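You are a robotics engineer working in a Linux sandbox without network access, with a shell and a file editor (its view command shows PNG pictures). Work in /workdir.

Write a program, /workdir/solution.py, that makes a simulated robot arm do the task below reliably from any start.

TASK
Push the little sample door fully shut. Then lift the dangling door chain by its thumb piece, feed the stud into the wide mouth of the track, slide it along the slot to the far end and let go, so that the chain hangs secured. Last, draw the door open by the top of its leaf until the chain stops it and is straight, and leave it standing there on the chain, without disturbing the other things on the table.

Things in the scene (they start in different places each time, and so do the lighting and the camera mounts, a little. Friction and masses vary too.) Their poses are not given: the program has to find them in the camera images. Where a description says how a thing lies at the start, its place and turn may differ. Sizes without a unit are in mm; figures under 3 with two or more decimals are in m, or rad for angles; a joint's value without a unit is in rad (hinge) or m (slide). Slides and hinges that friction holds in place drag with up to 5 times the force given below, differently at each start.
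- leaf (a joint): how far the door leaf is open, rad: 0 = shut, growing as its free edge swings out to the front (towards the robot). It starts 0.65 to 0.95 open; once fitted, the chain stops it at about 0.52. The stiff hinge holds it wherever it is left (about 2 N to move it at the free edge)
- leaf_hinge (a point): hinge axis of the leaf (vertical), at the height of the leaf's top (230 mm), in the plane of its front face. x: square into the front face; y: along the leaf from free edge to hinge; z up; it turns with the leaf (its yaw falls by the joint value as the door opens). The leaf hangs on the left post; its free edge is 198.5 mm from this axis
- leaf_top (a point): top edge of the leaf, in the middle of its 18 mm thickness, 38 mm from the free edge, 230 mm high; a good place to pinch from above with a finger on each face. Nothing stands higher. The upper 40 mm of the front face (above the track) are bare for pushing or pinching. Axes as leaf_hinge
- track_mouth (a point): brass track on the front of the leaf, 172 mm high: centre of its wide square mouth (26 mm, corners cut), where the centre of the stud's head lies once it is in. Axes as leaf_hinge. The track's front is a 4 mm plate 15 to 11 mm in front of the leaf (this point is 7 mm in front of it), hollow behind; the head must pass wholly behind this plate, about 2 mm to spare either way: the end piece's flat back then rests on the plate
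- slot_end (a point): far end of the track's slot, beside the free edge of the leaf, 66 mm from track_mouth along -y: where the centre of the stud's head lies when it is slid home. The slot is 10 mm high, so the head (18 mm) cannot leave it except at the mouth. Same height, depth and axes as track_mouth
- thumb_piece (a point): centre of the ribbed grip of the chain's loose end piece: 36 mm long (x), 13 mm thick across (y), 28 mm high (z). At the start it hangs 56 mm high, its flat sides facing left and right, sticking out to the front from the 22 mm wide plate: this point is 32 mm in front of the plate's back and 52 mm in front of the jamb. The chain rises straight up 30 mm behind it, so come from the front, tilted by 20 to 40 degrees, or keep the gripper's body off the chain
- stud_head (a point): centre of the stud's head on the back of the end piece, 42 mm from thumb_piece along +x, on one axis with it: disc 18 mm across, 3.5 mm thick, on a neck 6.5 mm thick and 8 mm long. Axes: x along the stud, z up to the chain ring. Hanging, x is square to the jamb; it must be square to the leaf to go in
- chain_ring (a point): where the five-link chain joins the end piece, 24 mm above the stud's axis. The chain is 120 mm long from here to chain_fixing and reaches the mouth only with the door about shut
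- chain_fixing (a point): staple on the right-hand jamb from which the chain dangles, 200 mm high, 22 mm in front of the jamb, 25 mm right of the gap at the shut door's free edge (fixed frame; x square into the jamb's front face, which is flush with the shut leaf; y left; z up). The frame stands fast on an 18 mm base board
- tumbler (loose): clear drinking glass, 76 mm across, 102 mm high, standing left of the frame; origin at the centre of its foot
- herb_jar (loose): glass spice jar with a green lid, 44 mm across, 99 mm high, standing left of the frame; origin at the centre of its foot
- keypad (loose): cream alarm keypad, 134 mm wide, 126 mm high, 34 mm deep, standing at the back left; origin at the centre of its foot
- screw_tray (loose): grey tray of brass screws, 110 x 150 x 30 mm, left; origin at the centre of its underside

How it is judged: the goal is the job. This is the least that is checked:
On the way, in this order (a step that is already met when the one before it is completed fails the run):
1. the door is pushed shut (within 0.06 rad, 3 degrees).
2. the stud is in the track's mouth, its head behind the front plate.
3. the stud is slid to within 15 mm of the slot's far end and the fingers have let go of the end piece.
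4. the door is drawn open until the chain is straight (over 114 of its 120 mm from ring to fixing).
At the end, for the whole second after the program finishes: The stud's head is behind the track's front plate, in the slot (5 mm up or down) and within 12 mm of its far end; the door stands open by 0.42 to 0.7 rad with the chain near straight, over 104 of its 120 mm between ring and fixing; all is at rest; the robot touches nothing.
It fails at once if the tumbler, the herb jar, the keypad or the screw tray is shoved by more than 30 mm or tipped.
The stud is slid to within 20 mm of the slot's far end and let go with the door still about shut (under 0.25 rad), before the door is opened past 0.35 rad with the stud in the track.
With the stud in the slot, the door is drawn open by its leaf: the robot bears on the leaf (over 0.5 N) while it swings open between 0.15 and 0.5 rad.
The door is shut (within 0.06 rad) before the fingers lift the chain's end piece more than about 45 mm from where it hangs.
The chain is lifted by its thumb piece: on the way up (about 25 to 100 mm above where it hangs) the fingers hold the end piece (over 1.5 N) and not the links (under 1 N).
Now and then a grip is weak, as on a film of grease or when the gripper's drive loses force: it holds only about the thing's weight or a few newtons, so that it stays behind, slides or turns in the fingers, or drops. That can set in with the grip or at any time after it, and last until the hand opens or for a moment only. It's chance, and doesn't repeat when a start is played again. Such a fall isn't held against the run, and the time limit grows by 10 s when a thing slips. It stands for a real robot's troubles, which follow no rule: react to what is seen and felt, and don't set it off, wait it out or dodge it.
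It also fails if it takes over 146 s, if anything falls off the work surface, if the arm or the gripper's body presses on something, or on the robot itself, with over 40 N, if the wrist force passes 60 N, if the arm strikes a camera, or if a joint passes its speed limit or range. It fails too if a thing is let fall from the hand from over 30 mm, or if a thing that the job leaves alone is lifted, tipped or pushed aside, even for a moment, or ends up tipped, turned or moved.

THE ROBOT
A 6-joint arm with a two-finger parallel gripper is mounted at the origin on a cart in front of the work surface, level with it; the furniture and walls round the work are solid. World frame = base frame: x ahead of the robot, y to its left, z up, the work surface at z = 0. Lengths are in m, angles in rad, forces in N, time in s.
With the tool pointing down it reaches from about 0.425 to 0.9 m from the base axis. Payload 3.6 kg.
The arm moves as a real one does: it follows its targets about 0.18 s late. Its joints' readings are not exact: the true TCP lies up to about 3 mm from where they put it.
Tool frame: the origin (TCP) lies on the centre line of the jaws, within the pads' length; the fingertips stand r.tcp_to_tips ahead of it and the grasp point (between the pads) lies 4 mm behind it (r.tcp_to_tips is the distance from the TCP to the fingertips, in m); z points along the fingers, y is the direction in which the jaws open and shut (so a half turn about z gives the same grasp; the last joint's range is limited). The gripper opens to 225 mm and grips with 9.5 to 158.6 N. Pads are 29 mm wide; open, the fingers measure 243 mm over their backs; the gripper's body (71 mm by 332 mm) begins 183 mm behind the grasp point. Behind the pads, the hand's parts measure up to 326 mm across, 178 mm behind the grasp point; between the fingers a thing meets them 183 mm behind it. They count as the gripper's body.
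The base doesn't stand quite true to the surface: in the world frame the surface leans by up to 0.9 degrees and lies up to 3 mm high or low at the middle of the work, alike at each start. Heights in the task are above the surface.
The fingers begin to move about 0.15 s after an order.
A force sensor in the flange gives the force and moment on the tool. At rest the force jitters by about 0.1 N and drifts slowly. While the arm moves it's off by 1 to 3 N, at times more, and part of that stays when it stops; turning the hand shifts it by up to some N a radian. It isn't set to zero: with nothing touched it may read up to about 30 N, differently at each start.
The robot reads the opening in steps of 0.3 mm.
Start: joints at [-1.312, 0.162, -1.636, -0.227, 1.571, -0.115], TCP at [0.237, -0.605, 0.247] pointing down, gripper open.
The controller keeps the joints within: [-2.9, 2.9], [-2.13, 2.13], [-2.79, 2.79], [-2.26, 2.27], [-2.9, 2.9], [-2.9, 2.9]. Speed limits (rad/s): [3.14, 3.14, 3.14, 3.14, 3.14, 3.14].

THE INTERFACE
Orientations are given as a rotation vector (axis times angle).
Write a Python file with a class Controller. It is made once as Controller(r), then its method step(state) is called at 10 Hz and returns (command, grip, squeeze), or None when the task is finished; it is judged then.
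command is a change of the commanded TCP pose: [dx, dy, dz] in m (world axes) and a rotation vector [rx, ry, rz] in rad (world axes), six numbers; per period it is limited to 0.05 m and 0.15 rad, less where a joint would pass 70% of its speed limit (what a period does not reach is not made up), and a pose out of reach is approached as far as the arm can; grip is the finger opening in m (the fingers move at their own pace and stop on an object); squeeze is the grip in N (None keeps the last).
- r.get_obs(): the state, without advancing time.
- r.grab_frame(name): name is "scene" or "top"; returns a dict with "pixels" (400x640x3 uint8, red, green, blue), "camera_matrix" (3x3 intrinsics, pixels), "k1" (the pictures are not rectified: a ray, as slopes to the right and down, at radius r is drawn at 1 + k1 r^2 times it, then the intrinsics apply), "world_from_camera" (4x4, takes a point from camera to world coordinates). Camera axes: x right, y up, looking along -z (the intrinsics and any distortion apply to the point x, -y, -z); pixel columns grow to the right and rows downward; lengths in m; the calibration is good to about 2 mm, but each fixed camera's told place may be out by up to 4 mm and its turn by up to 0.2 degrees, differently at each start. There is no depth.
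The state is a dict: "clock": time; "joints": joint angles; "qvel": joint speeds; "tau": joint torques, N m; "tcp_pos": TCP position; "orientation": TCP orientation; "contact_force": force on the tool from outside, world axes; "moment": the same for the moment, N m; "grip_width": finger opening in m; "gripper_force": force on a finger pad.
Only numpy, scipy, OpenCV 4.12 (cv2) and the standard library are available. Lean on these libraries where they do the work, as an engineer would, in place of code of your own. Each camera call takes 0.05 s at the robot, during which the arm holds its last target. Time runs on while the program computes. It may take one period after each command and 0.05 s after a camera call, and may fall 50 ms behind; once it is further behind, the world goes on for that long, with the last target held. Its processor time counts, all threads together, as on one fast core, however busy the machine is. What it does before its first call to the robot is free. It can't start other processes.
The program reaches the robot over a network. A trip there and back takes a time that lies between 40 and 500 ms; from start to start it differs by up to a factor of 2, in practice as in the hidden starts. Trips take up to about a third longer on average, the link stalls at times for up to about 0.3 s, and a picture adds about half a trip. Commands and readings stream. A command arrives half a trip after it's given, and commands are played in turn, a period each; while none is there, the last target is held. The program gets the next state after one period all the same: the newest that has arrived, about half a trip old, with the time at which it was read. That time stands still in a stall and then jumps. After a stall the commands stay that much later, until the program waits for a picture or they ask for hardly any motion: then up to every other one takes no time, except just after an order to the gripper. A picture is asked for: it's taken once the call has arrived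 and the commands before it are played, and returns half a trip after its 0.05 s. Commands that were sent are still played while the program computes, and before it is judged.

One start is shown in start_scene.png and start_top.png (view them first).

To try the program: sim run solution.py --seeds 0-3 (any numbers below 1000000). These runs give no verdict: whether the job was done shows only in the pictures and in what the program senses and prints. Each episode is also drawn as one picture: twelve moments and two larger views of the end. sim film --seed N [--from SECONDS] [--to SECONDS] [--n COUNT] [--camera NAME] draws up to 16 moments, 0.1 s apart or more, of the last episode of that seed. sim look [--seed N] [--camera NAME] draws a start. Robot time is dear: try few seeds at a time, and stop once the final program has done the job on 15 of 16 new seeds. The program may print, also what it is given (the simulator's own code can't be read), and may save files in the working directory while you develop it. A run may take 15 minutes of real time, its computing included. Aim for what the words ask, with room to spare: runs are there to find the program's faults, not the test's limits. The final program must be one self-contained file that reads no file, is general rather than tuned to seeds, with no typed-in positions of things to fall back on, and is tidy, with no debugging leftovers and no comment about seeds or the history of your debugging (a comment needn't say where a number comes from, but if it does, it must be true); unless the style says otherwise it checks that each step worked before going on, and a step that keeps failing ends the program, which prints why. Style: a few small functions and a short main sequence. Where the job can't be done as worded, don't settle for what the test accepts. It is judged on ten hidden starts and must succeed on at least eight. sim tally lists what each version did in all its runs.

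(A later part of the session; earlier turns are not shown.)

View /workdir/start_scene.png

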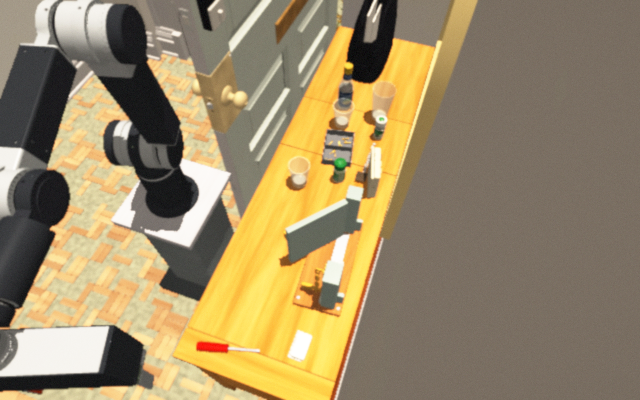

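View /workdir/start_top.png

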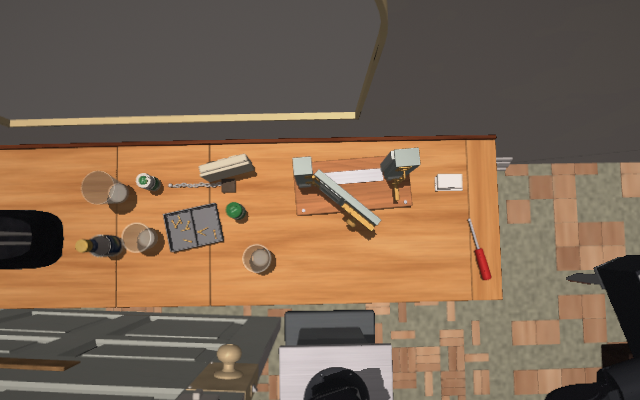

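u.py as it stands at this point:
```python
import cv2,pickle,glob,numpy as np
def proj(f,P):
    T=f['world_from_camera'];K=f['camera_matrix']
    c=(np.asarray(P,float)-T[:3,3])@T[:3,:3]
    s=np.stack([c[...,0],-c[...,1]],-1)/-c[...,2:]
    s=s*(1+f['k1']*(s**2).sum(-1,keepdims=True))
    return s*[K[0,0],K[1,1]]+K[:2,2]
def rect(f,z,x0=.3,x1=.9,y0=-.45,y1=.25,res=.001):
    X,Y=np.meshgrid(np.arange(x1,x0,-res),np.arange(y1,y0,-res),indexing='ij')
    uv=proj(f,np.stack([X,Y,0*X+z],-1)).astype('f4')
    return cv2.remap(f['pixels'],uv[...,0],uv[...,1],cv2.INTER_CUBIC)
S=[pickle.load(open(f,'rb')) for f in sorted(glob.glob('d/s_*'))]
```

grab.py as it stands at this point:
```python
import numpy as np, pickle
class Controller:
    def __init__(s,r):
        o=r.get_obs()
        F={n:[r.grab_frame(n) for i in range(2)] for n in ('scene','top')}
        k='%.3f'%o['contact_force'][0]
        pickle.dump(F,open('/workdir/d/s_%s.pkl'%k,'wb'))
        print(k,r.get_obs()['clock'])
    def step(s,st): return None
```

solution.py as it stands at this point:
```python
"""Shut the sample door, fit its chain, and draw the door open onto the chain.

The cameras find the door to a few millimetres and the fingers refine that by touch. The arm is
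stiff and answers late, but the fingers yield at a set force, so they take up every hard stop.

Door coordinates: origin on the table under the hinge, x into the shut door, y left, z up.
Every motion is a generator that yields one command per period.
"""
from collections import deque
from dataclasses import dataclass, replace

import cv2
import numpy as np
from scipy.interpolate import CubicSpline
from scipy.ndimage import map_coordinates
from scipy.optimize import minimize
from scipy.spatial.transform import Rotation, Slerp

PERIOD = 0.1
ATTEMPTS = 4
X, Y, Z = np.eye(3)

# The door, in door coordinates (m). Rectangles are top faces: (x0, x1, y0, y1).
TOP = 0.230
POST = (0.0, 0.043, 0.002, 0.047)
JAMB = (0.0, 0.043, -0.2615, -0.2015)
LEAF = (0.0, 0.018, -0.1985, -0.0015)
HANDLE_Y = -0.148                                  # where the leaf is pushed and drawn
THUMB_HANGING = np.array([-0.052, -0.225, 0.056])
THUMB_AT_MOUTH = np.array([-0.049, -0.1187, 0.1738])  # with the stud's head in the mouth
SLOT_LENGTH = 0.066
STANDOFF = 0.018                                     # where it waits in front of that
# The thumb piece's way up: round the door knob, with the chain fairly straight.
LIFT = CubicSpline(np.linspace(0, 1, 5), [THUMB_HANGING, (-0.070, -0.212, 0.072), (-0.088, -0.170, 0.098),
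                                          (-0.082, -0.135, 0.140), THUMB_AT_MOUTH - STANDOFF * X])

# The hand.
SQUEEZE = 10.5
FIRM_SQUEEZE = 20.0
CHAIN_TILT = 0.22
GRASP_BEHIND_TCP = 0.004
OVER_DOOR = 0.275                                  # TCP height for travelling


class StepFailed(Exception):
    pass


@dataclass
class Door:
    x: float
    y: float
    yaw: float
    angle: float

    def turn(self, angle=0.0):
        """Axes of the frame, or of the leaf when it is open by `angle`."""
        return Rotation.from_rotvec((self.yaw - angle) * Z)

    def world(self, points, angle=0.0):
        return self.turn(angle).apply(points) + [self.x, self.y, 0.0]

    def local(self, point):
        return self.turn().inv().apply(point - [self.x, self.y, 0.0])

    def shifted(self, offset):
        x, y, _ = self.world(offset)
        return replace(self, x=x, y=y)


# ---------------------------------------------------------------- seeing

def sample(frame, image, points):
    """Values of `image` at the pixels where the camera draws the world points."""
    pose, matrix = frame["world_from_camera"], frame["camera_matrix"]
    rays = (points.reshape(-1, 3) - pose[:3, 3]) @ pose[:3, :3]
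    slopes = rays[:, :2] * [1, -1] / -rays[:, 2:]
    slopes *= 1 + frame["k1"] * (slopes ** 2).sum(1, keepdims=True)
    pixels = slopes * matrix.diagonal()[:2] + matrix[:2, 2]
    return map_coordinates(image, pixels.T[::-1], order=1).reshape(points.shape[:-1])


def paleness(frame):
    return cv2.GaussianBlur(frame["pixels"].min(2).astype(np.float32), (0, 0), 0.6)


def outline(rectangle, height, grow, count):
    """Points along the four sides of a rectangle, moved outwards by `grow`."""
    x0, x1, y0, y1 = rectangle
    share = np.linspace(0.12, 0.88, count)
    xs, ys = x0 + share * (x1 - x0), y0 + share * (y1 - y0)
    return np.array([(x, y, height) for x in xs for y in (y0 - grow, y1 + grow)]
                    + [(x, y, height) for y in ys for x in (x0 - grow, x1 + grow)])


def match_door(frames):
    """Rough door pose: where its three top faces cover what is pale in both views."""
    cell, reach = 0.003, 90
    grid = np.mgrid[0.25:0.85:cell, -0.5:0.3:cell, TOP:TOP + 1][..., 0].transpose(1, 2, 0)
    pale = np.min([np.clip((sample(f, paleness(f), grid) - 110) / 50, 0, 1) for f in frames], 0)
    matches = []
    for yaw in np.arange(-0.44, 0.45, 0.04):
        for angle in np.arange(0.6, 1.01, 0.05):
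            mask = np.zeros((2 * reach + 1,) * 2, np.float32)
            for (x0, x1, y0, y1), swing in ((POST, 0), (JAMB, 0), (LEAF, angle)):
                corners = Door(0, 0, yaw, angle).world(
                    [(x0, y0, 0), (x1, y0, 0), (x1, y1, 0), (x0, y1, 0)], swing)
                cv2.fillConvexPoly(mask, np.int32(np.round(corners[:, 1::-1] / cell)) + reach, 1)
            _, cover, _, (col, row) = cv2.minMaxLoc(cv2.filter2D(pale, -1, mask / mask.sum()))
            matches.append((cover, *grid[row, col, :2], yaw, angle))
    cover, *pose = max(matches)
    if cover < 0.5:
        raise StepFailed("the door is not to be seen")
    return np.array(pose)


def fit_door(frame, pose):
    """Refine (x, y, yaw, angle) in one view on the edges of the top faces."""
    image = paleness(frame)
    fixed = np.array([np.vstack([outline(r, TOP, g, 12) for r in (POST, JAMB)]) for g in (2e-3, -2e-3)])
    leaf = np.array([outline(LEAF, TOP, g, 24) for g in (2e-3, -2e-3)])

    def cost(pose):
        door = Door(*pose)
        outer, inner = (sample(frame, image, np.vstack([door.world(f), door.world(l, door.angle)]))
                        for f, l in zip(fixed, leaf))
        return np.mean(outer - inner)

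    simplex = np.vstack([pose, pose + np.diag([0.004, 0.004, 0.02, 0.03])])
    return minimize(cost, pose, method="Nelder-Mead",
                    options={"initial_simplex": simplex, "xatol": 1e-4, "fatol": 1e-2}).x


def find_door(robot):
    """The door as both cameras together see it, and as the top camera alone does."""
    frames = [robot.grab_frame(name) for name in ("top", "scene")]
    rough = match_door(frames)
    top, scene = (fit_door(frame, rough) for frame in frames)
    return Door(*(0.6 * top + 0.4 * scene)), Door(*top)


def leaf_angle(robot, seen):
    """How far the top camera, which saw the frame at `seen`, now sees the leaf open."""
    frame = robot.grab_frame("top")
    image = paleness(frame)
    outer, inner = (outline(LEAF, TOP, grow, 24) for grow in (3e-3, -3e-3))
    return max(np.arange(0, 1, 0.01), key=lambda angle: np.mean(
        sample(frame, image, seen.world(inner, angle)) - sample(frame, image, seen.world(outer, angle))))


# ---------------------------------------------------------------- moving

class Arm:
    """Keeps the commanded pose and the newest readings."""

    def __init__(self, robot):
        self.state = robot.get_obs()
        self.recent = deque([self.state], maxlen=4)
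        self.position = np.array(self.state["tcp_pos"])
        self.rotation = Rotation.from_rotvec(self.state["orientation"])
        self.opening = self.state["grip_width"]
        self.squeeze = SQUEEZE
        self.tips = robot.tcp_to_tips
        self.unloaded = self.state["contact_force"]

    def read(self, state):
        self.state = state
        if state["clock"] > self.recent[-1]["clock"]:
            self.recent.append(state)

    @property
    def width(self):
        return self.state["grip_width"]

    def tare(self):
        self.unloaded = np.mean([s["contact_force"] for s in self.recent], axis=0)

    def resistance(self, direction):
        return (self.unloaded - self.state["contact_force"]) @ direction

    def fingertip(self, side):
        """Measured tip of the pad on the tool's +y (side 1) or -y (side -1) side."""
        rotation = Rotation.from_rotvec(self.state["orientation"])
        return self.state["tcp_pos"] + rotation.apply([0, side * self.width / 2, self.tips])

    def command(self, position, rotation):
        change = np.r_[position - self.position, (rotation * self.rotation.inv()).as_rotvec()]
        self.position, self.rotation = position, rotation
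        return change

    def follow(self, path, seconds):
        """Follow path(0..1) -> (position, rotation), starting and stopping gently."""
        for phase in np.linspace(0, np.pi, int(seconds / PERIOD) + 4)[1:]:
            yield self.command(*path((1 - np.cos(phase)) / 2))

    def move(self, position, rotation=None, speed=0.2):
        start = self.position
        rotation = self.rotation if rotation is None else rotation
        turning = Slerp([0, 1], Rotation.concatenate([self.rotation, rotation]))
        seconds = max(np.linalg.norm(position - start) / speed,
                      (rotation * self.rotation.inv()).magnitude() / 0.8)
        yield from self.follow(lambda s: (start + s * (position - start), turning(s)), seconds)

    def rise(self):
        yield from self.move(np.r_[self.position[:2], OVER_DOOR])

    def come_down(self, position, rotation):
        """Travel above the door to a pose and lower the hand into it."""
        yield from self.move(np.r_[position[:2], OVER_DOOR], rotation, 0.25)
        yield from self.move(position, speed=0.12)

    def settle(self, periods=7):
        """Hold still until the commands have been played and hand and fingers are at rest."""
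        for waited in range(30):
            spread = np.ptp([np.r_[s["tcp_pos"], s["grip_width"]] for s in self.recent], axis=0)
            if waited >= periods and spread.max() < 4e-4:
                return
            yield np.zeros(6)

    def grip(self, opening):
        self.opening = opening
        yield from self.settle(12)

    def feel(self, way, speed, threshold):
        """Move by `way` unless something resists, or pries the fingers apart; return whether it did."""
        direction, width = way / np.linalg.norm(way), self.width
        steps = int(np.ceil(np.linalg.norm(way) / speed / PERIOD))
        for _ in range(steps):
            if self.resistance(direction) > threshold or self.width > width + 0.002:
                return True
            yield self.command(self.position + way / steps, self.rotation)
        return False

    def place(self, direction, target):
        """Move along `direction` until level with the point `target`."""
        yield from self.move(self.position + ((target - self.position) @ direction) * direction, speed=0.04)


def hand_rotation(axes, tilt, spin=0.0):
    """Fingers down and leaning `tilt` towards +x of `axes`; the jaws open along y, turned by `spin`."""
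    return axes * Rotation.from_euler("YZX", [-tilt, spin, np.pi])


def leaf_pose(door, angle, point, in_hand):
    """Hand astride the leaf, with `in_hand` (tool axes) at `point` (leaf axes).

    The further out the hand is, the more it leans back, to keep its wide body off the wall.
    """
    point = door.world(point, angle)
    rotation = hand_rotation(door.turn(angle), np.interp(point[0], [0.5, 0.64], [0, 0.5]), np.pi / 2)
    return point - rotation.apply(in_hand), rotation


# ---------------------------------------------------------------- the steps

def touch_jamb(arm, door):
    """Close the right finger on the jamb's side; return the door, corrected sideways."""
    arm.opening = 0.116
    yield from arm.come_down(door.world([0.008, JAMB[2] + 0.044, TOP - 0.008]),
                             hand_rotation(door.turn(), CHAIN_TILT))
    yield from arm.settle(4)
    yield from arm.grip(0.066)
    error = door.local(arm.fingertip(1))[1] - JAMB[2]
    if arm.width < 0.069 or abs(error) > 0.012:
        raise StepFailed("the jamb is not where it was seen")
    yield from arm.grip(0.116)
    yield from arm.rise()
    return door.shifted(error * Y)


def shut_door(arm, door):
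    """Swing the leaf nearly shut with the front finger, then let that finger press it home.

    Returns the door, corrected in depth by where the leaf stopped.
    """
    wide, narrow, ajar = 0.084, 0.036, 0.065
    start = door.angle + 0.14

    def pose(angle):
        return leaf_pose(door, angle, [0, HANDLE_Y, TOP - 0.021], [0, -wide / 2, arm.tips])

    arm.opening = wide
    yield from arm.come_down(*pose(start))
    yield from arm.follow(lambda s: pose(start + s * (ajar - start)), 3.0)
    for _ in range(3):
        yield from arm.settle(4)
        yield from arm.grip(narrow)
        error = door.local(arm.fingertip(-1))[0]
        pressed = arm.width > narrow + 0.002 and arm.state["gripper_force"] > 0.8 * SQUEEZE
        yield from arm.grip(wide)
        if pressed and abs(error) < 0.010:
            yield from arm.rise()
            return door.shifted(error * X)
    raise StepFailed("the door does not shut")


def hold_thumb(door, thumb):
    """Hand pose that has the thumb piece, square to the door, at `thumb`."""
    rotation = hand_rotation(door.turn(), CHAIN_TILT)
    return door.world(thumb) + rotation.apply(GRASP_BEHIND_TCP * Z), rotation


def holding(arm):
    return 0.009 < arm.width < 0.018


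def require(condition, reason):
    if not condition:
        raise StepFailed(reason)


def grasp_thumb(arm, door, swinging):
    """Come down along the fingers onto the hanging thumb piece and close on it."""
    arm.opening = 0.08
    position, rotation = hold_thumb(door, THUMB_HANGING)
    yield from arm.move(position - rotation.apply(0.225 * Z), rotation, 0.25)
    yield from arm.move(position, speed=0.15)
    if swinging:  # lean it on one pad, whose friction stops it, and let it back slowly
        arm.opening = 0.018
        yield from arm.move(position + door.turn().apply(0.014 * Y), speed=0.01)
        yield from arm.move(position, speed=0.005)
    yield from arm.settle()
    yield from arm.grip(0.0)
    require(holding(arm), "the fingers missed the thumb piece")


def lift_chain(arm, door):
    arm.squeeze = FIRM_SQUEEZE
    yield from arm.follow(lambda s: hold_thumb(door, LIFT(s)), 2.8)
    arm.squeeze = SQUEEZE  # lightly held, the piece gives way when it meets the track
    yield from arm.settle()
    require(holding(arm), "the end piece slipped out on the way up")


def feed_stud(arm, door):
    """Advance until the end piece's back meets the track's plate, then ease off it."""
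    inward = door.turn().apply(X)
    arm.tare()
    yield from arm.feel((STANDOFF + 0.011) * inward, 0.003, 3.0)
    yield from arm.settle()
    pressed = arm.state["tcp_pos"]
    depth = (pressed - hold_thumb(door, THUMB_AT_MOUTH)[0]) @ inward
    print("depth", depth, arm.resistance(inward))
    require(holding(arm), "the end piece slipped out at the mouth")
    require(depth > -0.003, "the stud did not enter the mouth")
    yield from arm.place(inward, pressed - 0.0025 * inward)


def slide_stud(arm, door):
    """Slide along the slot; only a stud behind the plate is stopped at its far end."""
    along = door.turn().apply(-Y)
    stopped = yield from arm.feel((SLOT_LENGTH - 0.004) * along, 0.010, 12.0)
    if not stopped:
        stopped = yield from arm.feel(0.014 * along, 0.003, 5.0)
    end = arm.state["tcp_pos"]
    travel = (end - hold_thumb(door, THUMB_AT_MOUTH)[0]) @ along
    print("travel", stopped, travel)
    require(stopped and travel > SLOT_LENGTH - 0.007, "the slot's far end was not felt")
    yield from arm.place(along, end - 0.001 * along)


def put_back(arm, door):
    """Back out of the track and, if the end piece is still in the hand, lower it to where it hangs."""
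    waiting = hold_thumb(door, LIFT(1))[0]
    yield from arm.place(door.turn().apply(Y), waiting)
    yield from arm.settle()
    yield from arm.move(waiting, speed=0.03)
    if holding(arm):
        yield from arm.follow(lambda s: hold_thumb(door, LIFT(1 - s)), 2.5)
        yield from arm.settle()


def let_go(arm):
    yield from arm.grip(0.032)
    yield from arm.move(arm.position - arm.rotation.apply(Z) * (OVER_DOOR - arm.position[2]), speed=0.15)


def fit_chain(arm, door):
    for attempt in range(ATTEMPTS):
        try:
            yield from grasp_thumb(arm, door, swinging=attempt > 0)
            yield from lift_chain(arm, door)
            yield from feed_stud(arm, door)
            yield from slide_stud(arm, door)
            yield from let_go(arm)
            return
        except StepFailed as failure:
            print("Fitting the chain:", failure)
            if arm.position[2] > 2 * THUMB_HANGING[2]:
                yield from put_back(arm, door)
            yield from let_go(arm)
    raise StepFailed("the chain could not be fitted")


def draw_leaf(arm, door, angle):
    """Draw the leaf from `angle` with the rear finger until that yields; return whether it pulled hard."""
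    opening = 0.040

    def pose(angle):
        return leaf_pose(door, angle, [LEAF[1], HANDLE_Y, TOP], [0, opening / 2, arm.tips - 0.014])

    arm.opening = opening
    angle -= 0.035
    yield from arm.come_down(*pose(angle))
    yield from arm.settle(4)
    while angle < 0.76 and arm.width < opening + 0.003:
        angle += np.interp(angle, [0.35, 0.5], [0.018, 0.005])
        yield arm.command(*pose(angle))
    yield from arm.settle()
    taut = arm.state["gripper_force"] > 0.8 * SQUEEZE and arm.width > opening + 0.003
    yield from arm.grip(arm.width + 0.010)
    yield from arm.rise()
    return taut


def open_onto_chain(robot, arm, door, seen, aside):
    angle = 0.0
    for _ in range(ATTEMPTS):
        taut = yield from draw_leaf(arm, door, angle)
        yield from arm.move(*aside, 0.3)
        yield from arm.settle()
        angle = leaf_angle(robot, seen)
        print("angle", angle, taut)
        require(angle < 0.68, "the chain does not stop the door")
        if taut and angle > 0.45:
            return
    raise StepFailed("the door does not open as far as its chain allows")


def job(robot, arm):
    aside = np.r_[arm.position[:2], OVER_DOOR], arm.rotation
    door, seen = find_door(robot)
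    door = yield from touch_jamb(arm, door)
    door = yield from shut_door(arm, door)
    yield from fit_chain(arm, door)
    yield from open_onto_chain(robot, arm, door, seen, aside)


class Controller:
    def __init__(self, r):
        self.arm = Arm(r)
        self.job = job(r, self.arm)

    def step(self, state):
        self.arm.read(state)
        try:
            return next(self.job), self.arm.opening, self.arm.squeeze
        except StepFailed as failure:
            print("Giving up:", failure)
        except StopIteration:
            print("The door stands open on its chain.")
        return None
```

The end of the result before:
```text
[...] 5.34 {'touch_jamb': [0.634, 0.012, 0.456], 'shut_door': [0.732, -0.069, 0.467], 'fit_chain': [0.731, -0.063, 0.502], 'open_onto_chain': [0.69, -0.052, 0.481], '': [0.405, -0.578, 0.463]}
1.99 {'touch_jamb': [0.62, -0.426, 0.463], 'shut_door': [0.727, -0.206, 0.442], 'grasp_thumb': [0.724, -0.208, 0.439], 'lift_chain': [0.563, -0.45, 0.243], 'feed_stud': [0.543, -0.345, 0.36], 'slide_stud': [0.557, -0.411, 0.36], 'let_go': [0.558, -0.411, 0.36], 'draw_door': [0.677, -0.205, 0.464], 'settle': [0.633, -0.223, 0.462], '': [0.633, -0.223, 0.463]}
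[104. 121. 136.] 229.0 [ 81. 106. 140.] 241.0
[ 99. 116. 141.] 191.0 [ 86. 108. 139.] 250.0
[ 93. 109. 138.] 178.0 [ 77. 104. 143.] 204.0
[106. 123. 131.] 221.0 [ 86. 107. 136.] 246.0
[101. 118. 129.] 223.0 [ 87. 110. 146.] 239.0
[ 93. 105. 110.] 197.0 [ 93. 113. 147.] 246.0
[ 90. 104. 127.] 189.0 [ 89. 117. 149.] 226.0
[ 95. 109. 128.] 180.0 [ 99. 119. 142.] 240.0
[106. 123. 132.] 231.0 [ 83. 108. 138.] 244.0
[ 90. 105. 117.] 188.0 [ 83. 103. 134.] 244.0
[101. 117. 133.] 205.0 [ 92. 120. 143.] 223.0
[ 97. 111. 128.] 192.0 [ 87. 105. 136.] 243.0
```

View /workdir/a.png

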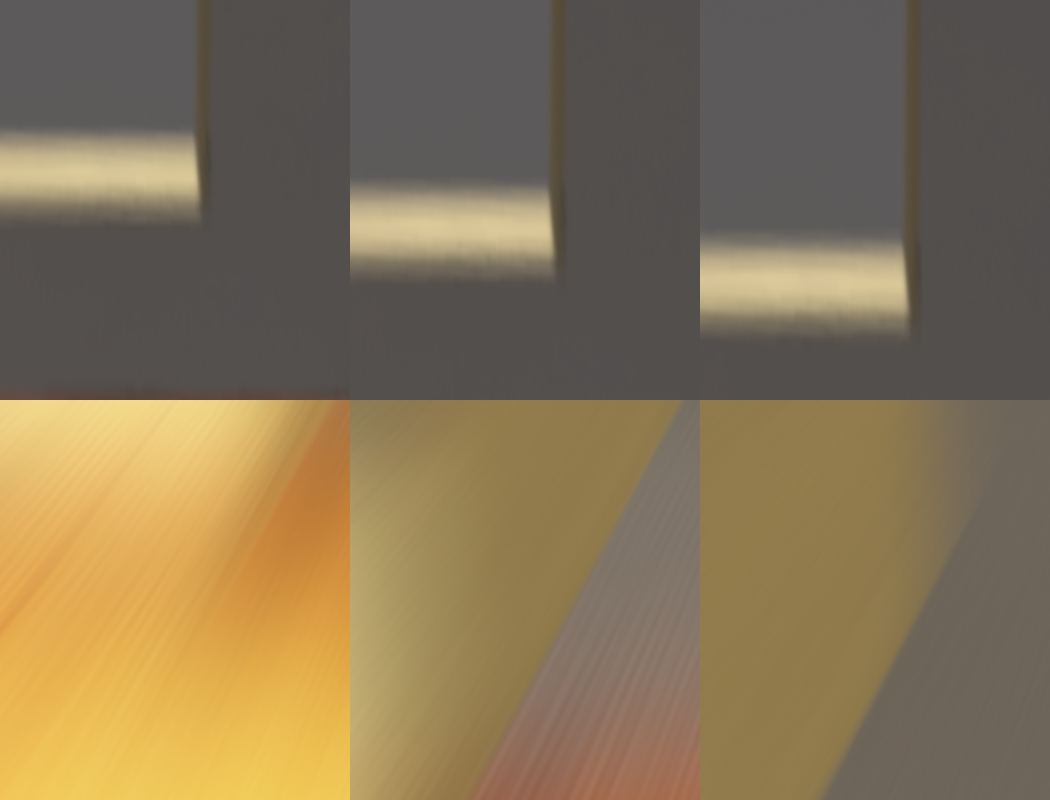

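```bash
cd /workdir; python3 - <<'E'
import re
s=open('solution.py').read()
s=re.sub(r'\n *print\("(depth|travel|angle)".*','',s)
def rep(a,b):
    global s
    assert a in s,a
    s=s.replace(a,b)
rep('''    point = door.world(point, angle)
    rotation = hand_rotation(door.turn(angle), np.interp(point[0], [0.5, 0.64], [0, 0.5]), np.pi / 2)
''','''    point = door.world(point, angle)
    tilt = np.interp(point[0] - in_hand[1], [0.50, 0.68], [0, 0.62])
    rotation = hand_rotation(door.turn(angle), tilt, np.pi / 2)
''')
rep("0.084, 0.036, 0.065","0.084, 0.036, 0.055")
rep('''    pale = np.min([np.clip((sample(f, paleness(f), grid) - 110) / 50, 0, 1) for f in frames], 0)
''','''    views = [sample(frame, paleness(frame), grid) for frame in frames]
    pale = np.min([np.clip((view / np.median(view) - 1.15) / 0.5, 0, 1) for view in views], axis=0)
''')
rep('''def require(condition, reason):
    if not condition:
        raise StepFailed(reason)


''','')
rep('''    pass


''','''    pass


def require(condition, reason):
    if not condition:
        raise StepFailed(reason)


''')
rep('''    if cover < 0.5:
        raise StepFailed("the door is not to be seen")
''','''    require(cover > 0.4, "the door is not to be seen")
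''')
rep('''    if arm.width < 0.069 or abs(error) > 0.012:
        raise StepFailed("the jamb is not where it was seen")
''','''    require(arm.width > 0.069 and abs(error) < 0.012, "the jamb is not where it was seen")
''')
rep("for _ in range(3):","for _ in range(ATTEMPTS):")
a=s.index("# The door, in door");b=s.index("class StepFailed")
s=s[:a]+'''# The door, in door coordinates (m). Rectangles are top faces: (x0, x1, y0, y1).
TOP = 0.230
POST = (0.0, 0.043, 0.002, 0.047)
JAMB = (0.0, 0.043, -0.2615, -0.2015)
LEAF = (0.0, 0.018, -0.1985, -0.0015)
HANDLE_Y = -0.148  # where the leaf is pushed and drawn
SLOT_LENGTH = 0.066
THUMB_HANGING = np.array([-0.052, -0.225, 0.056])
THUMB_AT_MOUTH = np.array([-0.049, -0.1187, 0.1738])  # with the stud's head in the mouth
STANDOFF = 0.018  # the lift ends this far in front of that
# The thumb piece's way up: round the door knob, with the chain fairly straight.
LIFT = CubicSpline(np.linspace(0, 1, 5), [
    THUMB_HANGING, (-0.070, -0.212, 0.072), (-0.088, -0.170, 0.098), (-0.082, -0.135, 0.140),
    THUMB_AT_MOUTH - STANDOFF * X])

# The hand.
SQUEEZE = 10.5
FIRM_SQUEEZE = 20.0
CHAIN_TILT = 0.22  # keeps the gripper's body off the chain, and the elbow within its range
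GRASP_BEHIND_TCP = 0.004
OVER_DOOR = 0.275  # TCP height for travelling


'''+s[b:]
rep('''    def tare(self):
''','''    def blocked(self, opening):
        """Whether something holds the fingers wider than `opening` against their full squeeze."""
        return self.width > opening + 0.002 and self.state["gripper_force"] > 0.8 * self.squeeze

    def tare(self):
''')
rep('''arm.width > narrow + 0.002 and arm.state["gripper_force"] > 0.8 * SQUEEZE''',"arm.blocked(narrow)")
rep('''arm.state["gripper_force"] > 0.8 * SQUEEZE and arm.width > opening + 0.003''',"arm.blocked(opening)")
rep('''def open_onto_chain(robot, arm, door, seen, aside):
''','''def open_onto_chain(robot, arm, door, seen, aside):
    """Draw the door open, move aside and look; return the angle at which the chain holds it."""
''')
rep('''angle > 0.45:
            return
''','''angle > 0.45:
            return angle
''')
rep('''    yield from open_onto_chain(robot, arm, door, seen, aside)
''','''    angle = yield from open_onto_chain(robot, arm, door, seen, aside)
    print(f"The door stands on its chain, {angle:.2f} rad open.")
''')
rep('''        except StopIteration:
            print("The door stands open on its chain.")
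''','''        except StopIteration:
            pass
''')
rep('''def fit_chain(arm, door):
''','''def fit_chain(arm, door):
    """Bring the stud to the slot's far end, starting again from the hanging chain after a mishap."""
''')
rep('''    fixed = np.array([np.vstack([outline(r, TOP, g, 12) for r in (POST, JAMB)]) for g in (2e-3, -2e-3)])
    leaf = np.array([outline(LEAF, TOP, g, 24) for g in (2e-3, -2e-3)])

    def cost(pose):
        door = Door(*pose)
        outer, inner = (sample(frame, image, np.vstack([door.world(f), door.world(l, door.angle)]))
                        for f, l in zip(fixed, leaf))
        return np.mean(outer - inner)
''','''    rims = [(np.vstack([outline(POST, grow, 12), outline(JAMB, grow, 12)]), outline(LEAF, grow, 24))
            for grow in (0.002, -0.002)]

    def cost(pose):
        door = Door(*pose)
        outer, inner = (sample(frame, image, np.vstack([door.world(fixed), door.world(leaf, door.angle)]))
                        for fixed, leaf in rims)
        return np.mean(outer - inner)
''')
rep("def outline(rectangle, height, grow, count)","def outline(rectangle, grow, count)")
s=s.replace("(x, y, height)","(x, y, TOP)").replace("sides of a rectangle","sides of a top face")
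rep("outline(LEAF, TOP, grow, 24) for grow in (3e-3, -3e-3)","outline(LEAF, grow, 24) for grow in (0.003, -0.003)")
open('solution.py','w').write(s)
E
python3 - <<'E'
from u import *
import solution as s
class R:
    def __init__(o,F,g):o.F=F;o.g=g
    def grab_frame(o,n):
        f=dict(o.F[n][0]);f['pixels']=np.clip(f['pixels']*o.g,0,255).astype('u1');return f
for F,o in zip(S,np.load('fits.npy')):
    print(['%.1f'%(1e3*np.hypot(d.x-o[0][0],d.y-o[0][1])) for d in (s.find_door(R(F,g))[1] for g in (.6,1,1.3))],end='')
E
cat solution.py; sim run solution.py --seeds 100-107 | grep -v -e printed
```

```text
['0.3', '0.3', '0.3']['0.2', '0.2', '0.2']['0.2', '0.2', '0.2']['0.2', '0.2', '0.2']['0.3', '0.3', '0.2']['0.2', '0.2', '0.2']['0.4', '0.4', '0.3']['0.1', '0.1', '0.1']['0.1', '0.1', '0.2']['0.4', '0.3', '0.3']['0.4', '0.4', '0.6']['0.3', '0.3', '0.3']"""Shut the sample door, fit its chain, and draw the door open onto the chain.

The cameras find the door to a few millimetres and the fingers refine that by touch. The arm is
stiff and answers late, but the fingers yield at a set force, so they take up every hard stop.

Door coordinates: origin on the table under the hinge, x into the shut door, y left, z up.
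Every motion is a generator that yields one command per period.
"""
from collections import deque
from dataclasses import dataclass, replace

import cv2
import numpy as np
from scipy.interpolate import CubicSpline
from scipy.ndimage import map_coordinates
from scipy.optimize import minimize
from scipy.spatial.transform import Rotation, Slerp

PERIOD = 0.1
ATTEMPTS = 4
X, Y, Z = np.eye(3)

# The door, in door coordinates (m). Rectangles are top faces: (x0, x1, y0, y1).
TOP = 0.230
POST = (0.0, 0.043, 0.002, 0.047)
JAMB = (0.0, 0.043, -0.2615, -0.2015)
LEAF = (0.0, 0.018, -0.1985, -0.0015)
HANDLE_Y = -0.148  # where the leaf is pushed and drawn
SLOT_LENGTH = 0.066
THUMB_HANGING = np.array([-0.052, -0.225, 0.056])
THUMB_AT_MOUTH = np.array([-0.049, -0.1187, 0.1738])  # with the stud's head in the mouth
STANDOFF = 0.018  # the lift ends this far in front of that
# The thumb piece's way up: round the door knob, with the chain fairly straight.
LIFT = CubicSpline(np.linspace(0, 1, 5), [
    THUMB_HANGING, (-0.070, -0.212, 0.072), (-0.088, -0.170, 0.098), (-0.082, -0.135, 0.140),
    THUMB_AT_MOUTH - STANDOFF * X])

# The hand.
SQUEEZE = 10.5
FIRM_SQUEEZE = 20.0
CHAIN_TILT = 0.22  # keeps the gripper's body off the chain, and the elbow within its range
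GRASP_BEHIND_TCP = 0.004
OVER_DOOR = 0.275  # TCP height for travelling


class StepFailed(Exception):
    pass


def require(condition, reason):
    if not condition:
        raise StepFailed(reason)


@dataclass
class Door:
    x: float
    y: float
    yaw: float
    angle: float

    def turn(self, angle=0.0):
        """Axes of the frame, or of the leaf when it is open by `angle`."""
        return Rotation.from_rotvec((self.yaw - angle) * Z)

    def world(self, points, angle=0.0):
        return self.turn(angle).apply(points) + [self.x, self.y, 0.0]

    def local(self, point):
        return self.turn().inv().apply(point - [self.x, self.y, 0.0])

    def shifted(self, offset):
        x, y, _ = self.world(offset)
        return replace(self, x=x, y=y)


# ---------------------------------------------------------------- seeing

def sample(frame, image, points):
    """Values of `image` at the pixels where the camera draws the world points."""
    pose, matrix = frame["world_from_camera"], frame["camera_matrix"]
    rays = (points.reshape(-1, 3) - pose[:3, 3]) @ pose[:3, :3]
    slopes = rays[:, :2] * [1, -1] / -rays[:, 2:]
    slopes *= 1 + frame["k1"] * (slopes ** 2).sum(1, keepdims=True)
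    pixels = slopes * matrix.diagonal()[:2] + matrix[:2, 2]
    return map_coordinates(image, pixels.T[::-1], order=1).reshape(points.shape[:-1])


def paleness(frame):
    return cv2.GaussianBlur(frame["pixels"].min(2).astype(np.float32), (0, 0), 0.6)


def outline(rectangle, grow, count):
    """Points along the four sides of a top face, moved outwards by `grow`."""
    x0, x1, y0, y1 = rectangle
    share = np.linspace(0.12, 0.88, count)
    xs, ys = x0 + share * (x1 - x0), y0 + share * (y1 - y0)
    return np.array([(x, y, TOP) for x in xs for y in (y0 - grow, y1 + grow)]
                    + [(x, y, TOP) for y in ys for x in (x0 - grow, x1 + grow)])


def match_door(frames):
    """Rough door pose: where its three top faces cover what is pale in both views."""
    cell, reach = 0.003, 90
    grid = np.mgrid[0.25:0.85:cell, -0.5:0.3:cell, TOP:TOP + 1][..., 0].transpose(1, 2, 0)
    views = [sample(frame, paleness(frame), grid) for frame in frames]
    pale = np.min([np.clip((view / np.median(view) - 1.15) / 0.5, 0, 1) for view in views], axis=0)
    matches = []
    for yaw in np.arange(-0.44, 0.45, 0.04):
        for angle in np.arange(0.6, 1.01, 0.05):
            mask = np.zeros((2 * reach + 1,) * 2, np.float32)
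            for (x0, x1, y0, y1), swing in ((POST, 0), (JAMB, 0), (LEAF, angle)):
                corners = Door(0, 0, yaw, angle).world(
                    [(x0, y0, 0), (x1, y0, 0), (x1, y1, 0), (x0, y1, 0)], swing)
                cv2.fillConvexPoly(mask, np.int32(np.round(corners[:, 1::-1] / cell)) + reach, 1)
            _, cover, _, (col, row) = cv2.minMaxLoc(cv2.filter2D(pale, -1, mask / mask.sum()))
            matches.append((cover, *grid[row, col, :2], yaw, angle))
    cover, *pose = max(matches)
    require(cover > 0.4, "the door is not to be seen")
    return np.array(pose)


def fit_door(frame, pose):
    """Refine (x, y, yaw, angle) in one view on the edges of the top faces."""
    image = paleness(frame)
    rims = [(np.vstack([outline(POST, grow, 12), outline(JAMB, grow, 12)]), outline(LEAF, grow, 24))
            for grow in (0.002, -0.002)]

    def cost(pose):
        door = Door(*pose)
        outer, inner = (sample(frame, image, np.vstack([door.world(fixed), door.world(leaf, door.angle)]))
                        for fixed, leaf in rims)
        return np.mean(outer - inner)

    simplex = np.vstack([pose, pose + np.diag([0.004, 0.004, 0.02, 0.03])])
    return minimize(cost, pose, method="Nelder-Mead",
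                    options={"initial_simplex": simplex, "xatol": 1e-4, "fatol": 1e-2}).x


def find_door(robot):
    """The door as both cameras together see it, and as the top camera alone does."""
    frames = [robot.grab_frame(name) for name in ("top", "scene")]
    rough = match_door(frames)
    top, scene = (fit_door(frame, rough) for frame in frames)
    return Door(*(0.6 * top + 0.4 * scene)), Door(*top)


def leaf_angle(robot, seen):
    """How far the top camera, which saw the frame at `seen`, now sees the leaf open."""
    frame = robot.grab_frame("top")
    image = paleness(frame)
    outer, inner = (outline(LEAF, grow, 24) for grow in (0.003, -0.003))
    return max(np.arange(0, 1, 0.01), key=lambda angle: np.mean(
        sample(frame, image, seen.world(inner, angle)) - sample(frame, image, seen.world(outer, angle))))


# ---------------------------------------------------------------- moving

class Arm:
    """Keeps the commanded pose and the newest readings."""

    def __init__(self, robot):
        self.state = robot.get_obs()
        self.recent = deque([self.state], maxlen=4)
        self.position = np.array(self.state["tcp_pos"])
        self.rotation = Rotation.from_rotvec(self.state["orientation"])
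        self.opening = self.state["grip_width"]
        self.squeeze = SQUEEZE
        self.tips = robot.tcp_to_tips
        self.unloaded = self.state["contact_force"]

    def read(self, state):
        self.state = state
        if state["clock"] > self.recent[-1]["clock"]:
            self.recent.append(state)

    @property
    def width(self):
        return self.state["grip_width"]

    def blocked(self, opening):
        """Whether something holds the fingers wider than `opening` against their full squeeze."""
        return self.width > opening + 0.002 and self.state["gripper_force"] > 0.8 * self.squeeze

    def tare(self):
        self.unloaded = np.mean([s["contact_force"] for s in self.recent], axis=0)

    def resistance(self, direction):
        return (self.unloaded - self.state["contact_force"]) @ direction

    def fingertip(self, side):
        """Measured tip of the pad on the tool's +y (side 1) or -y (side -1) side."""
        rotation = Rotation.from_rotvec(self.state["orientation"])
        return self.state["tcp_pos"] + rotation.apply([0, side * self.width / 2, self.tips])

    def command(self, position, rotation):
        change = np.r_[position - self.position, (rotation * self.rotation.inv()).as_rotvec()]
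        self.position, self.rotation = position, rotation
        return change

    def follow(self, path, seconds):
        """Follow path(0..1) -> (position, rotation), starting and stopping gently."""
        for phase in np.linspace(0, np.pi, int(seconds / PERIOD) + 4)[1:]:
            yield self.command(*path((1 - np.cos(phase)) / 2))

    def move(self, position, rotation=None, speed=0.2):
        start = self.position
        rotation = self.rotation if rotation is None else rotation
        turning = Slerp([0, 1], Rotation.concatenate([self.rotation, rotation]))
        seconds = max(np.linalg.norm(position - start) / speed,
                      (rotation * self.rotation.inv()).magnitude() / 0.8)
        yield from self.follow(lambda s: (start + s * (position - start), turning(s)), seconds)

    def rise(self):
        yield from self.move(np.r_[self.position[:2], OVER_DOOR])

    def come_down(self, position, rotation):
        """Travel above the door to a pose and lower the hand into it."""
        yield from self.move(np.r_[position[:2], OVER_DOOR], rotation, 0.25)
        yield from self.move(position, speed=0.12)

    def settle(self, periods=7):
        """Hold still until the commands have been played and hand and fingers are at rest."""
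        for waited in range(30):
            spread = np.ptp([np.r_[s["tcp_pos"], s["grip_width"]] for s in self.recent], axis=0)
            if waited >= periods and spread.max() < 4e-4:
                return
            yield np.zeros(6)

    def grip(self, opening):
        self.opening = opening
        yield from self.settle(12)

    def feel(self, way, speed, threshold):
        """Move by `way` unless something resists, or pries the fingers apart; return whether it did."""
        direction, width = way / np.linalg.norm(way), self.width
        steps = int(np.ceil(np.linalg.norm(way) / speed / PERIOD))
        for _ in range(steps):
            if self.resistance(direction) > threshold or self.width > width + 0.002:
                return True
            yield self.command(self.position + way / steps, self.rotation)
        return False

    def place(self, direction, target):
        """Move along `direction` until level with the point `target`."""
        yield from self.move(self.position + ((target - self.position) @ direction) * direction, speed=0.04)


def hand_rotation(axes, tilt, spin=0.0):
    """Fingers down and leaning `tilt` towards +x of `axes`; the jaws open along y, turned by `spin`."""
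    return axes * Rotation.from_euler("YZX", [-tilt, spin, np.pi])


def leaf_pose(door, angle, point, in_hand):
    """Hand astride the leaf, with `in_hand` (tool axes) at `point` (leaf axes).

    The further out the hand is, the more it leans back, to keep its wide body off the wall.
    """
    point = door.world(point, angle)
    tilt = np.interp(point[0] - in_hand[1], [0.50, 0.68], [0, 0.62])
    rotation = hand_rotation(door.turn(angle), tilt, np.pi / 2)
    return point - rotation.apply(in_hand), rotation


# ---------------------------------------------------------------- the steps

def touch_jamb(arm, door):
    """Close the right finger on the jamb's side; return the door, corrected sideways."""
    arm.opening = 0.116
    yield from arm.come_down(door.world([0.008, JAMB[2] + 0.044, TOP - 0.008]),
                             hand_rotation(door.turn(), CHAIN_TILT))
    yield from arm.settle(4)
    yield from arm.grip(0.066)
    error = door.local(arm.fingertip(1))[1] - JAMB[2]
    require(arm.width > 0.069 and abs(error) < 0.012, "the jamb is not where it was seen")
    yield from arm.grip(0.116)
    yield from arm.rise()
    return door.shifted(error * Y)


def shut_door(arm, door):
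    """Swing the leaf nearly shut with the front finger, then let that finger press it home.

    Returns the door, corrected in depth by where the leaf stopped.
    """
    wide, narrow, ajar = 0.084, 0.036, 0.055
    start = door.angle + 0.14

    def pose(angle):
        return leaf_pose(door, angle, [0, HANDLE_Y, TOP - 0.021], [0, -wide / 2, arm.tips])

    arm.opening = wide
    yield from arm.come_down(*pose(start))
    yield from arm.follow(lambda s: pose(start + s * (ajar - start)), 3.0)
    for _ in range(ATTEMPTS):
        yield from arm.settle(4)
        yield from arm.grip(narrow)
        error = door.local(arm.fingertip(-1))[0]
        pressed = arm.blocked(narrow)
        yield from arm.grip(wide)
        if pressed and abs(error) < 0.010:
            yield from arm.rise()
            return door.shifted(error * X)
    raise StepFailed("the door does not shut")


def hold_thumb(door, thumb):
    """Hand pose that has the thumb piece, square to the door, at `thumb`."""
    rotation = hand_rotation(door.turn(), CHAIN_TILT)
    return door.world(thumb) + rotation.apply(GRASP_BEHIND_TCP * Z), rotation


def holding(arm):
    return 0.009 < arm.width < 0.018


def grasp_thumb(arm, door, swinging):
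    """Come down along the fingers onto the hanging thumb piece and close on it."""
    arm.opening = 0.08
    position, rotation = hold_thumb(door, THUMB_HANGING)
    yield from arm.move(position - rotation.apply(0.225 * Z), rotation, 0.25)
    yield from arm.move(position, speed=0.15)
    if swinging:  # lean it on one pad, whose friction stops it, and let it back slowly
        arm.opening = 0.018
        yield from arm.move(position + door.turn().apply(0.014 * Y), speed=0.01)
        yield from arm.move(position, speed=0.005)
    yield from arm.settle()
    yield from arm.grip(0.0)
    require(holding(arm), "the fingers missed the thumb piece")


def lift_chain(arm, door):
    arm.squeeze = FIRM_SQUEEZE
    yield from arm.follow(lambda s: hold_thumb(door, LIFT(s)), 2.8)
    arm.squeeze = SQUEEZE  # lightly held, the piece gives way when it meets the track
    yield from arm.settle()
    require(holding(arm), "the end piece slipped out on the way up")


def feed_stud(arm, door):
    """Advance until the end piece's back meets the track's plate, then ease off it."""
    inward = door.turn().apply(X)
    arm.tare()
    yield from arm.feel((STANDOFF + 0.011) * inward, 0.003, 3.0)
    yield from arm.settle()
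    pressed = arm.state["tcp_pos"]
    depth = (pressed - hold_thumb(door, THUMB_AT_MOUTH)[0]) @ inward
    require(holding(arm), "the end piece slipped out at the mouth")
    require(depth > -0.003, "the stud did not enter the mouth")
    yield from arm.place(inward, pressed - 0.0025 * inward)


def slide_stud(arm, door):
    """Slide along the slot; only a stud behind the plate is stopped at its far end."""
    along = door.turn().apply(-Y)
    stopped = yield from arm.feel((SLOT_LENGTH - 0.004) * along, 0.010, 12.0)
    if not stopped:
        stopped = yield from arm.feel(0.014 * along, 0.003, 5.0)
    end = arm.state["tcp_pos"]
    travel = (end - hold_thumb(door, THUMB_AT_MOUTH)[0]) @ along
    require(stopped and travel > SLOT_LENGTH - 0.007, "the slot's far end was not felt")
    yield from arm.place(along, end - 0.001 * along)


def put_back(arm, door):
    """Back out of the track and, if the end piece is still in the hand, lower it to where it hangs."""
    waiting = hold_thumb(door, LIFT(1))[0]
    yield from arm.place(door.turn().apply(Y), waiting)
    yield from arm.settle()
    yield from arm.move(waiting, speed=0.03)
    if holding(arm):
        yield from arm.follow(lambda s: hold_thumb(door, LIFT(1 - s)), 2.5)
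        yield from arm.settle()


def let_go(arm):
    yield from arm.grip(0.032)
    yield from arm.move(arm.position - arm.rotation.apply(Z) * (OVER_DOOR - arm.position[2]), speed=0.15)


def fit_chain(arm, door):
    """Bring the stud to the slot's far end, starting again from the hanging chain after a mishap."""
    for attempt in range(ATTEMPTS):
        try:
            yield from grasp_thumb(arm, door, swinging=attempt > 0)
            yield from lift_chain(arm, door)
            yield from feed_stud(arm, door)
            yield from slide_stud(arm, door)
            yield from let_go(arm)
            return
        except StepFailed as failure:
            print("Fitting the chain:", failure)
            if arm.position[2] > 2 * THUMB_HANGING[2]:
                yield from put_back(arm, door)
            yield from let_go(arm)
    raise StepFailed("the chain could not be fitted")


def draw_leaf(arm, door, angle):
    """Draw the leaf from `angle` with the rear finger until that yields; return whether it pulled hard."""
    opening = 0.040

    def pose(angle):
        return leaf_pose(door, angle, [LEAF[1], HANDLE_Y, TOP], [0, opening / 2, arm.tips - 0.014])

    arm.opening = opening
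    angle -= 0.035
    yield from arm.come_down(*pose(angle))
    yield from arm.settle(4)
    while angle < 0.76 and arm.width < opening + 0.003:
        angle += np.interp(angle, [0.35, 0.5], [0.018, 0.005])
        yield arm.command(*pose(angle))
    yield from arm.settle()
    taut = arm.blocked(opening)
    yield from arm.grip(arm.width + 0.010)
    yield from arm.rise()
    return taut


def open_onto_chain(robot, arm, door, seen, aside):
    """Draw the door open, move aside and look; return the angle at which the chain holds it."""
    angle = 0.0
    for _ in range(ATTEMPTS):
        taut = yield from draw_leaf(arm, door, angle)
        yield from arm.move(*aside, 0.3)
        yield from arm.settle()
        angle = leaf_angle(robot, seen)
        require(angle < 0.68, "the chain does not stop the door")
        if taut and angle > 0.45:
            return angle
    raise StepFailed("the door does not open as far as its chain allows")


def job(robot, arm):
    aside = np.r_[arm.position[:2], OVER_DOOR], arm.rotation
    door, seen = find_door(robot)
    door = yield from touch_jamb(arm, door)
    door = yield from shut_door(arm, door)
    yield from fit_chain(arm, door)
    angle = yield from open_onto_chain(robot, arm, door, seen, aside)
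    print(f"The door stands on its chain, {angle:.2f} rad open.")


class Controller:
    def __init__(self, r):
        self.arm = Arm(r)
        self.job = job(r, self.arm)

    def step(self, state):
        self.arm.read(state)
        try:
            return next(self.job), self.arm.opening, self.arm.squeeze
        except StepFailed as failure:
            print("Giving up:", failure)
        except StopIteration:
            pass
        return None
seed 100: ran (67.08 s, 0.71 s of it while the program computed)
  peaks (forces smoothed over 0.04 s; joint_speed as a share of its limit): {'wrist_N': 32.74, 'joint_speed': 0.33}
    The door stands on its chain, 0.57 rad open.
seed 101: ran (66.86 s, 0.72 s of it while the program computed)
  peaks (forces smoothed over 0.04 s; joint_speed as a share of its limit): {'wrist_N': 30.72, 'joint_speed': 0.32}
    The door stands on its chain, 0.57 rad open.
seed 102: ran (66.81 s, 0.72 s of it while the program computed)
  peaks (forces smoothed over 0.04 s; joint_speed as a share of its limit): {'wrist_N': 30.96, 'joint_speed': 0.32}
    The door stands on its chain, 0.57 rad open.
seed 103: ran (71.21 s, 0.71 s of it while the program computed)
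  peaks (forces smoothed over 0.04 s; joint_speed as a share of its limit): {'wrist_N': 29.74, 'joint_speed': 0.32}
    The door stands on its chain, 0.56 rad open.
seed 104: ran (66.27 s, 0.67 s of it while the program computed)
  peaks (forces smoothed over 0.04 s; joint_speed as a share of its limit): {'wrist_N': 33.16, 'joint_speed': 0.33}
    The door stands on its chain, 0.56 rad open.
seed 105: ran (69.63 s, 0.66 s of it while the program computed)
  peaks (forces smoothed over 0.04 s; joint_speed as a share of its limit): {'wrist_N': 30.11, 'joint_speed': 0.33}
    The door stands on its chain, 0.57 rad open.
seed 106: stopped at 5.48 s: the arm or the gripper's body pressed on something with over 40 N (gripper body/arm wrist3 on wall_7_c0) (5.48 s, 0.77 s of it while the program computed)
  peaks (forces smoothed over 0.04 s; joint_speed as a share of its limit): {'wrist_N': 33.98, 'joint_speed': 0.18}
seed 107: ran (70.97 s, 0.67 s of it while the program computed)
  peaks (forces smoothed over 0.04 s; joint_speed as a share of its limit): {'wrist_N': 31.49, 'joint_speed': 0.33}
    The door stands on its chain, 0.57 rad open.
seed 100 drawn, picture: /workdir/pics/film_50_100.png
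seed 101 drawn, picture: /workdir/pics/film_50_101.png
seed 102 drawn, picture: /workdir/pics/film_50_102.png
seed 103 drawn, picture: /workdir/pics/film_50_103.png
seed 104 drawn, picture: /workdir/pics/film_50_104.png
seed 105 drawn, picture: /workdir/pics/film_50_105.png
seed 106 drawn, picture: /workdir/pics/film_50_106.png
seed 107 drawn, picture: /workdir/pics/film_50_107.png
8 run
```

View /workdir/pics/film_50_106.png

```bash
cd /workdir; ls d/s_* > before; sim run grab.py --seeds 106 | tail -3; python3 - <<'E'
import pickle,glob,solution as s
n=[f for f in glob.glob('d/s_*') if f not in open('before').read().split()][0];F=pickle.load(open(n,'rb'))
class R:
    def grab_frame(o,n):return F[n][0]
print(n,s.find_door(R()))
E
```

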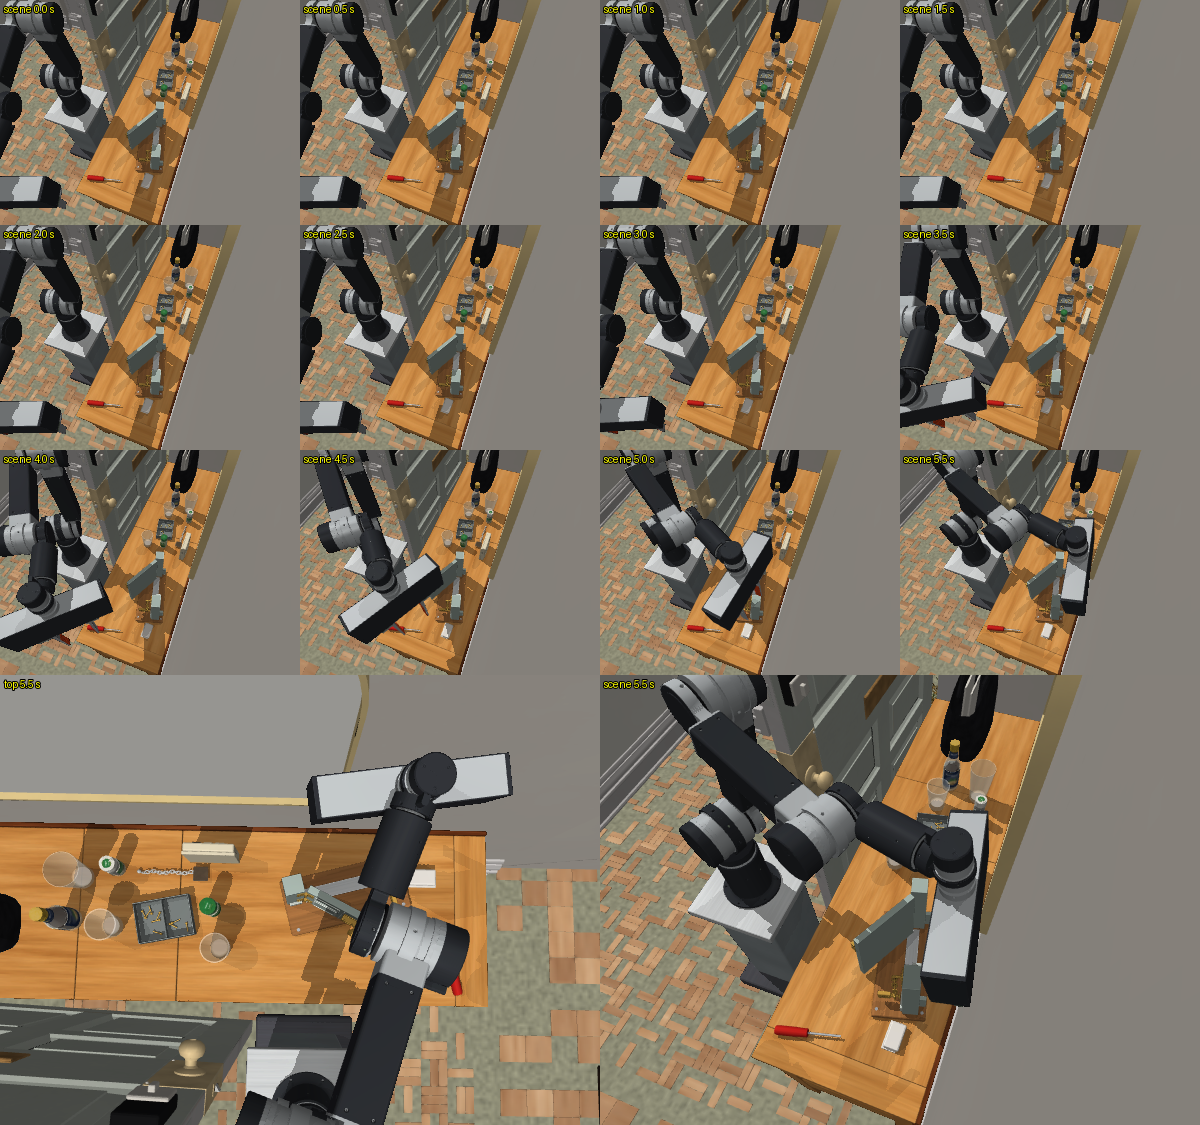

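```text
  printed:
    1.312 2.7333
1 run
d/s_1.312.pkl (Door(x=np.float64(0.7571133270497727), y=np.float64(0.176033356666771), yaw=np.float64(0.5973771804570849), angle=np.float64(0.6370082552074701)), Door(x=np.float64(0.7434964172748233), y=np.float64(0.16885112403256616), yaw=np.float64(0.6816486931155317), angle=np.float64(0.6878907370673821)))
```

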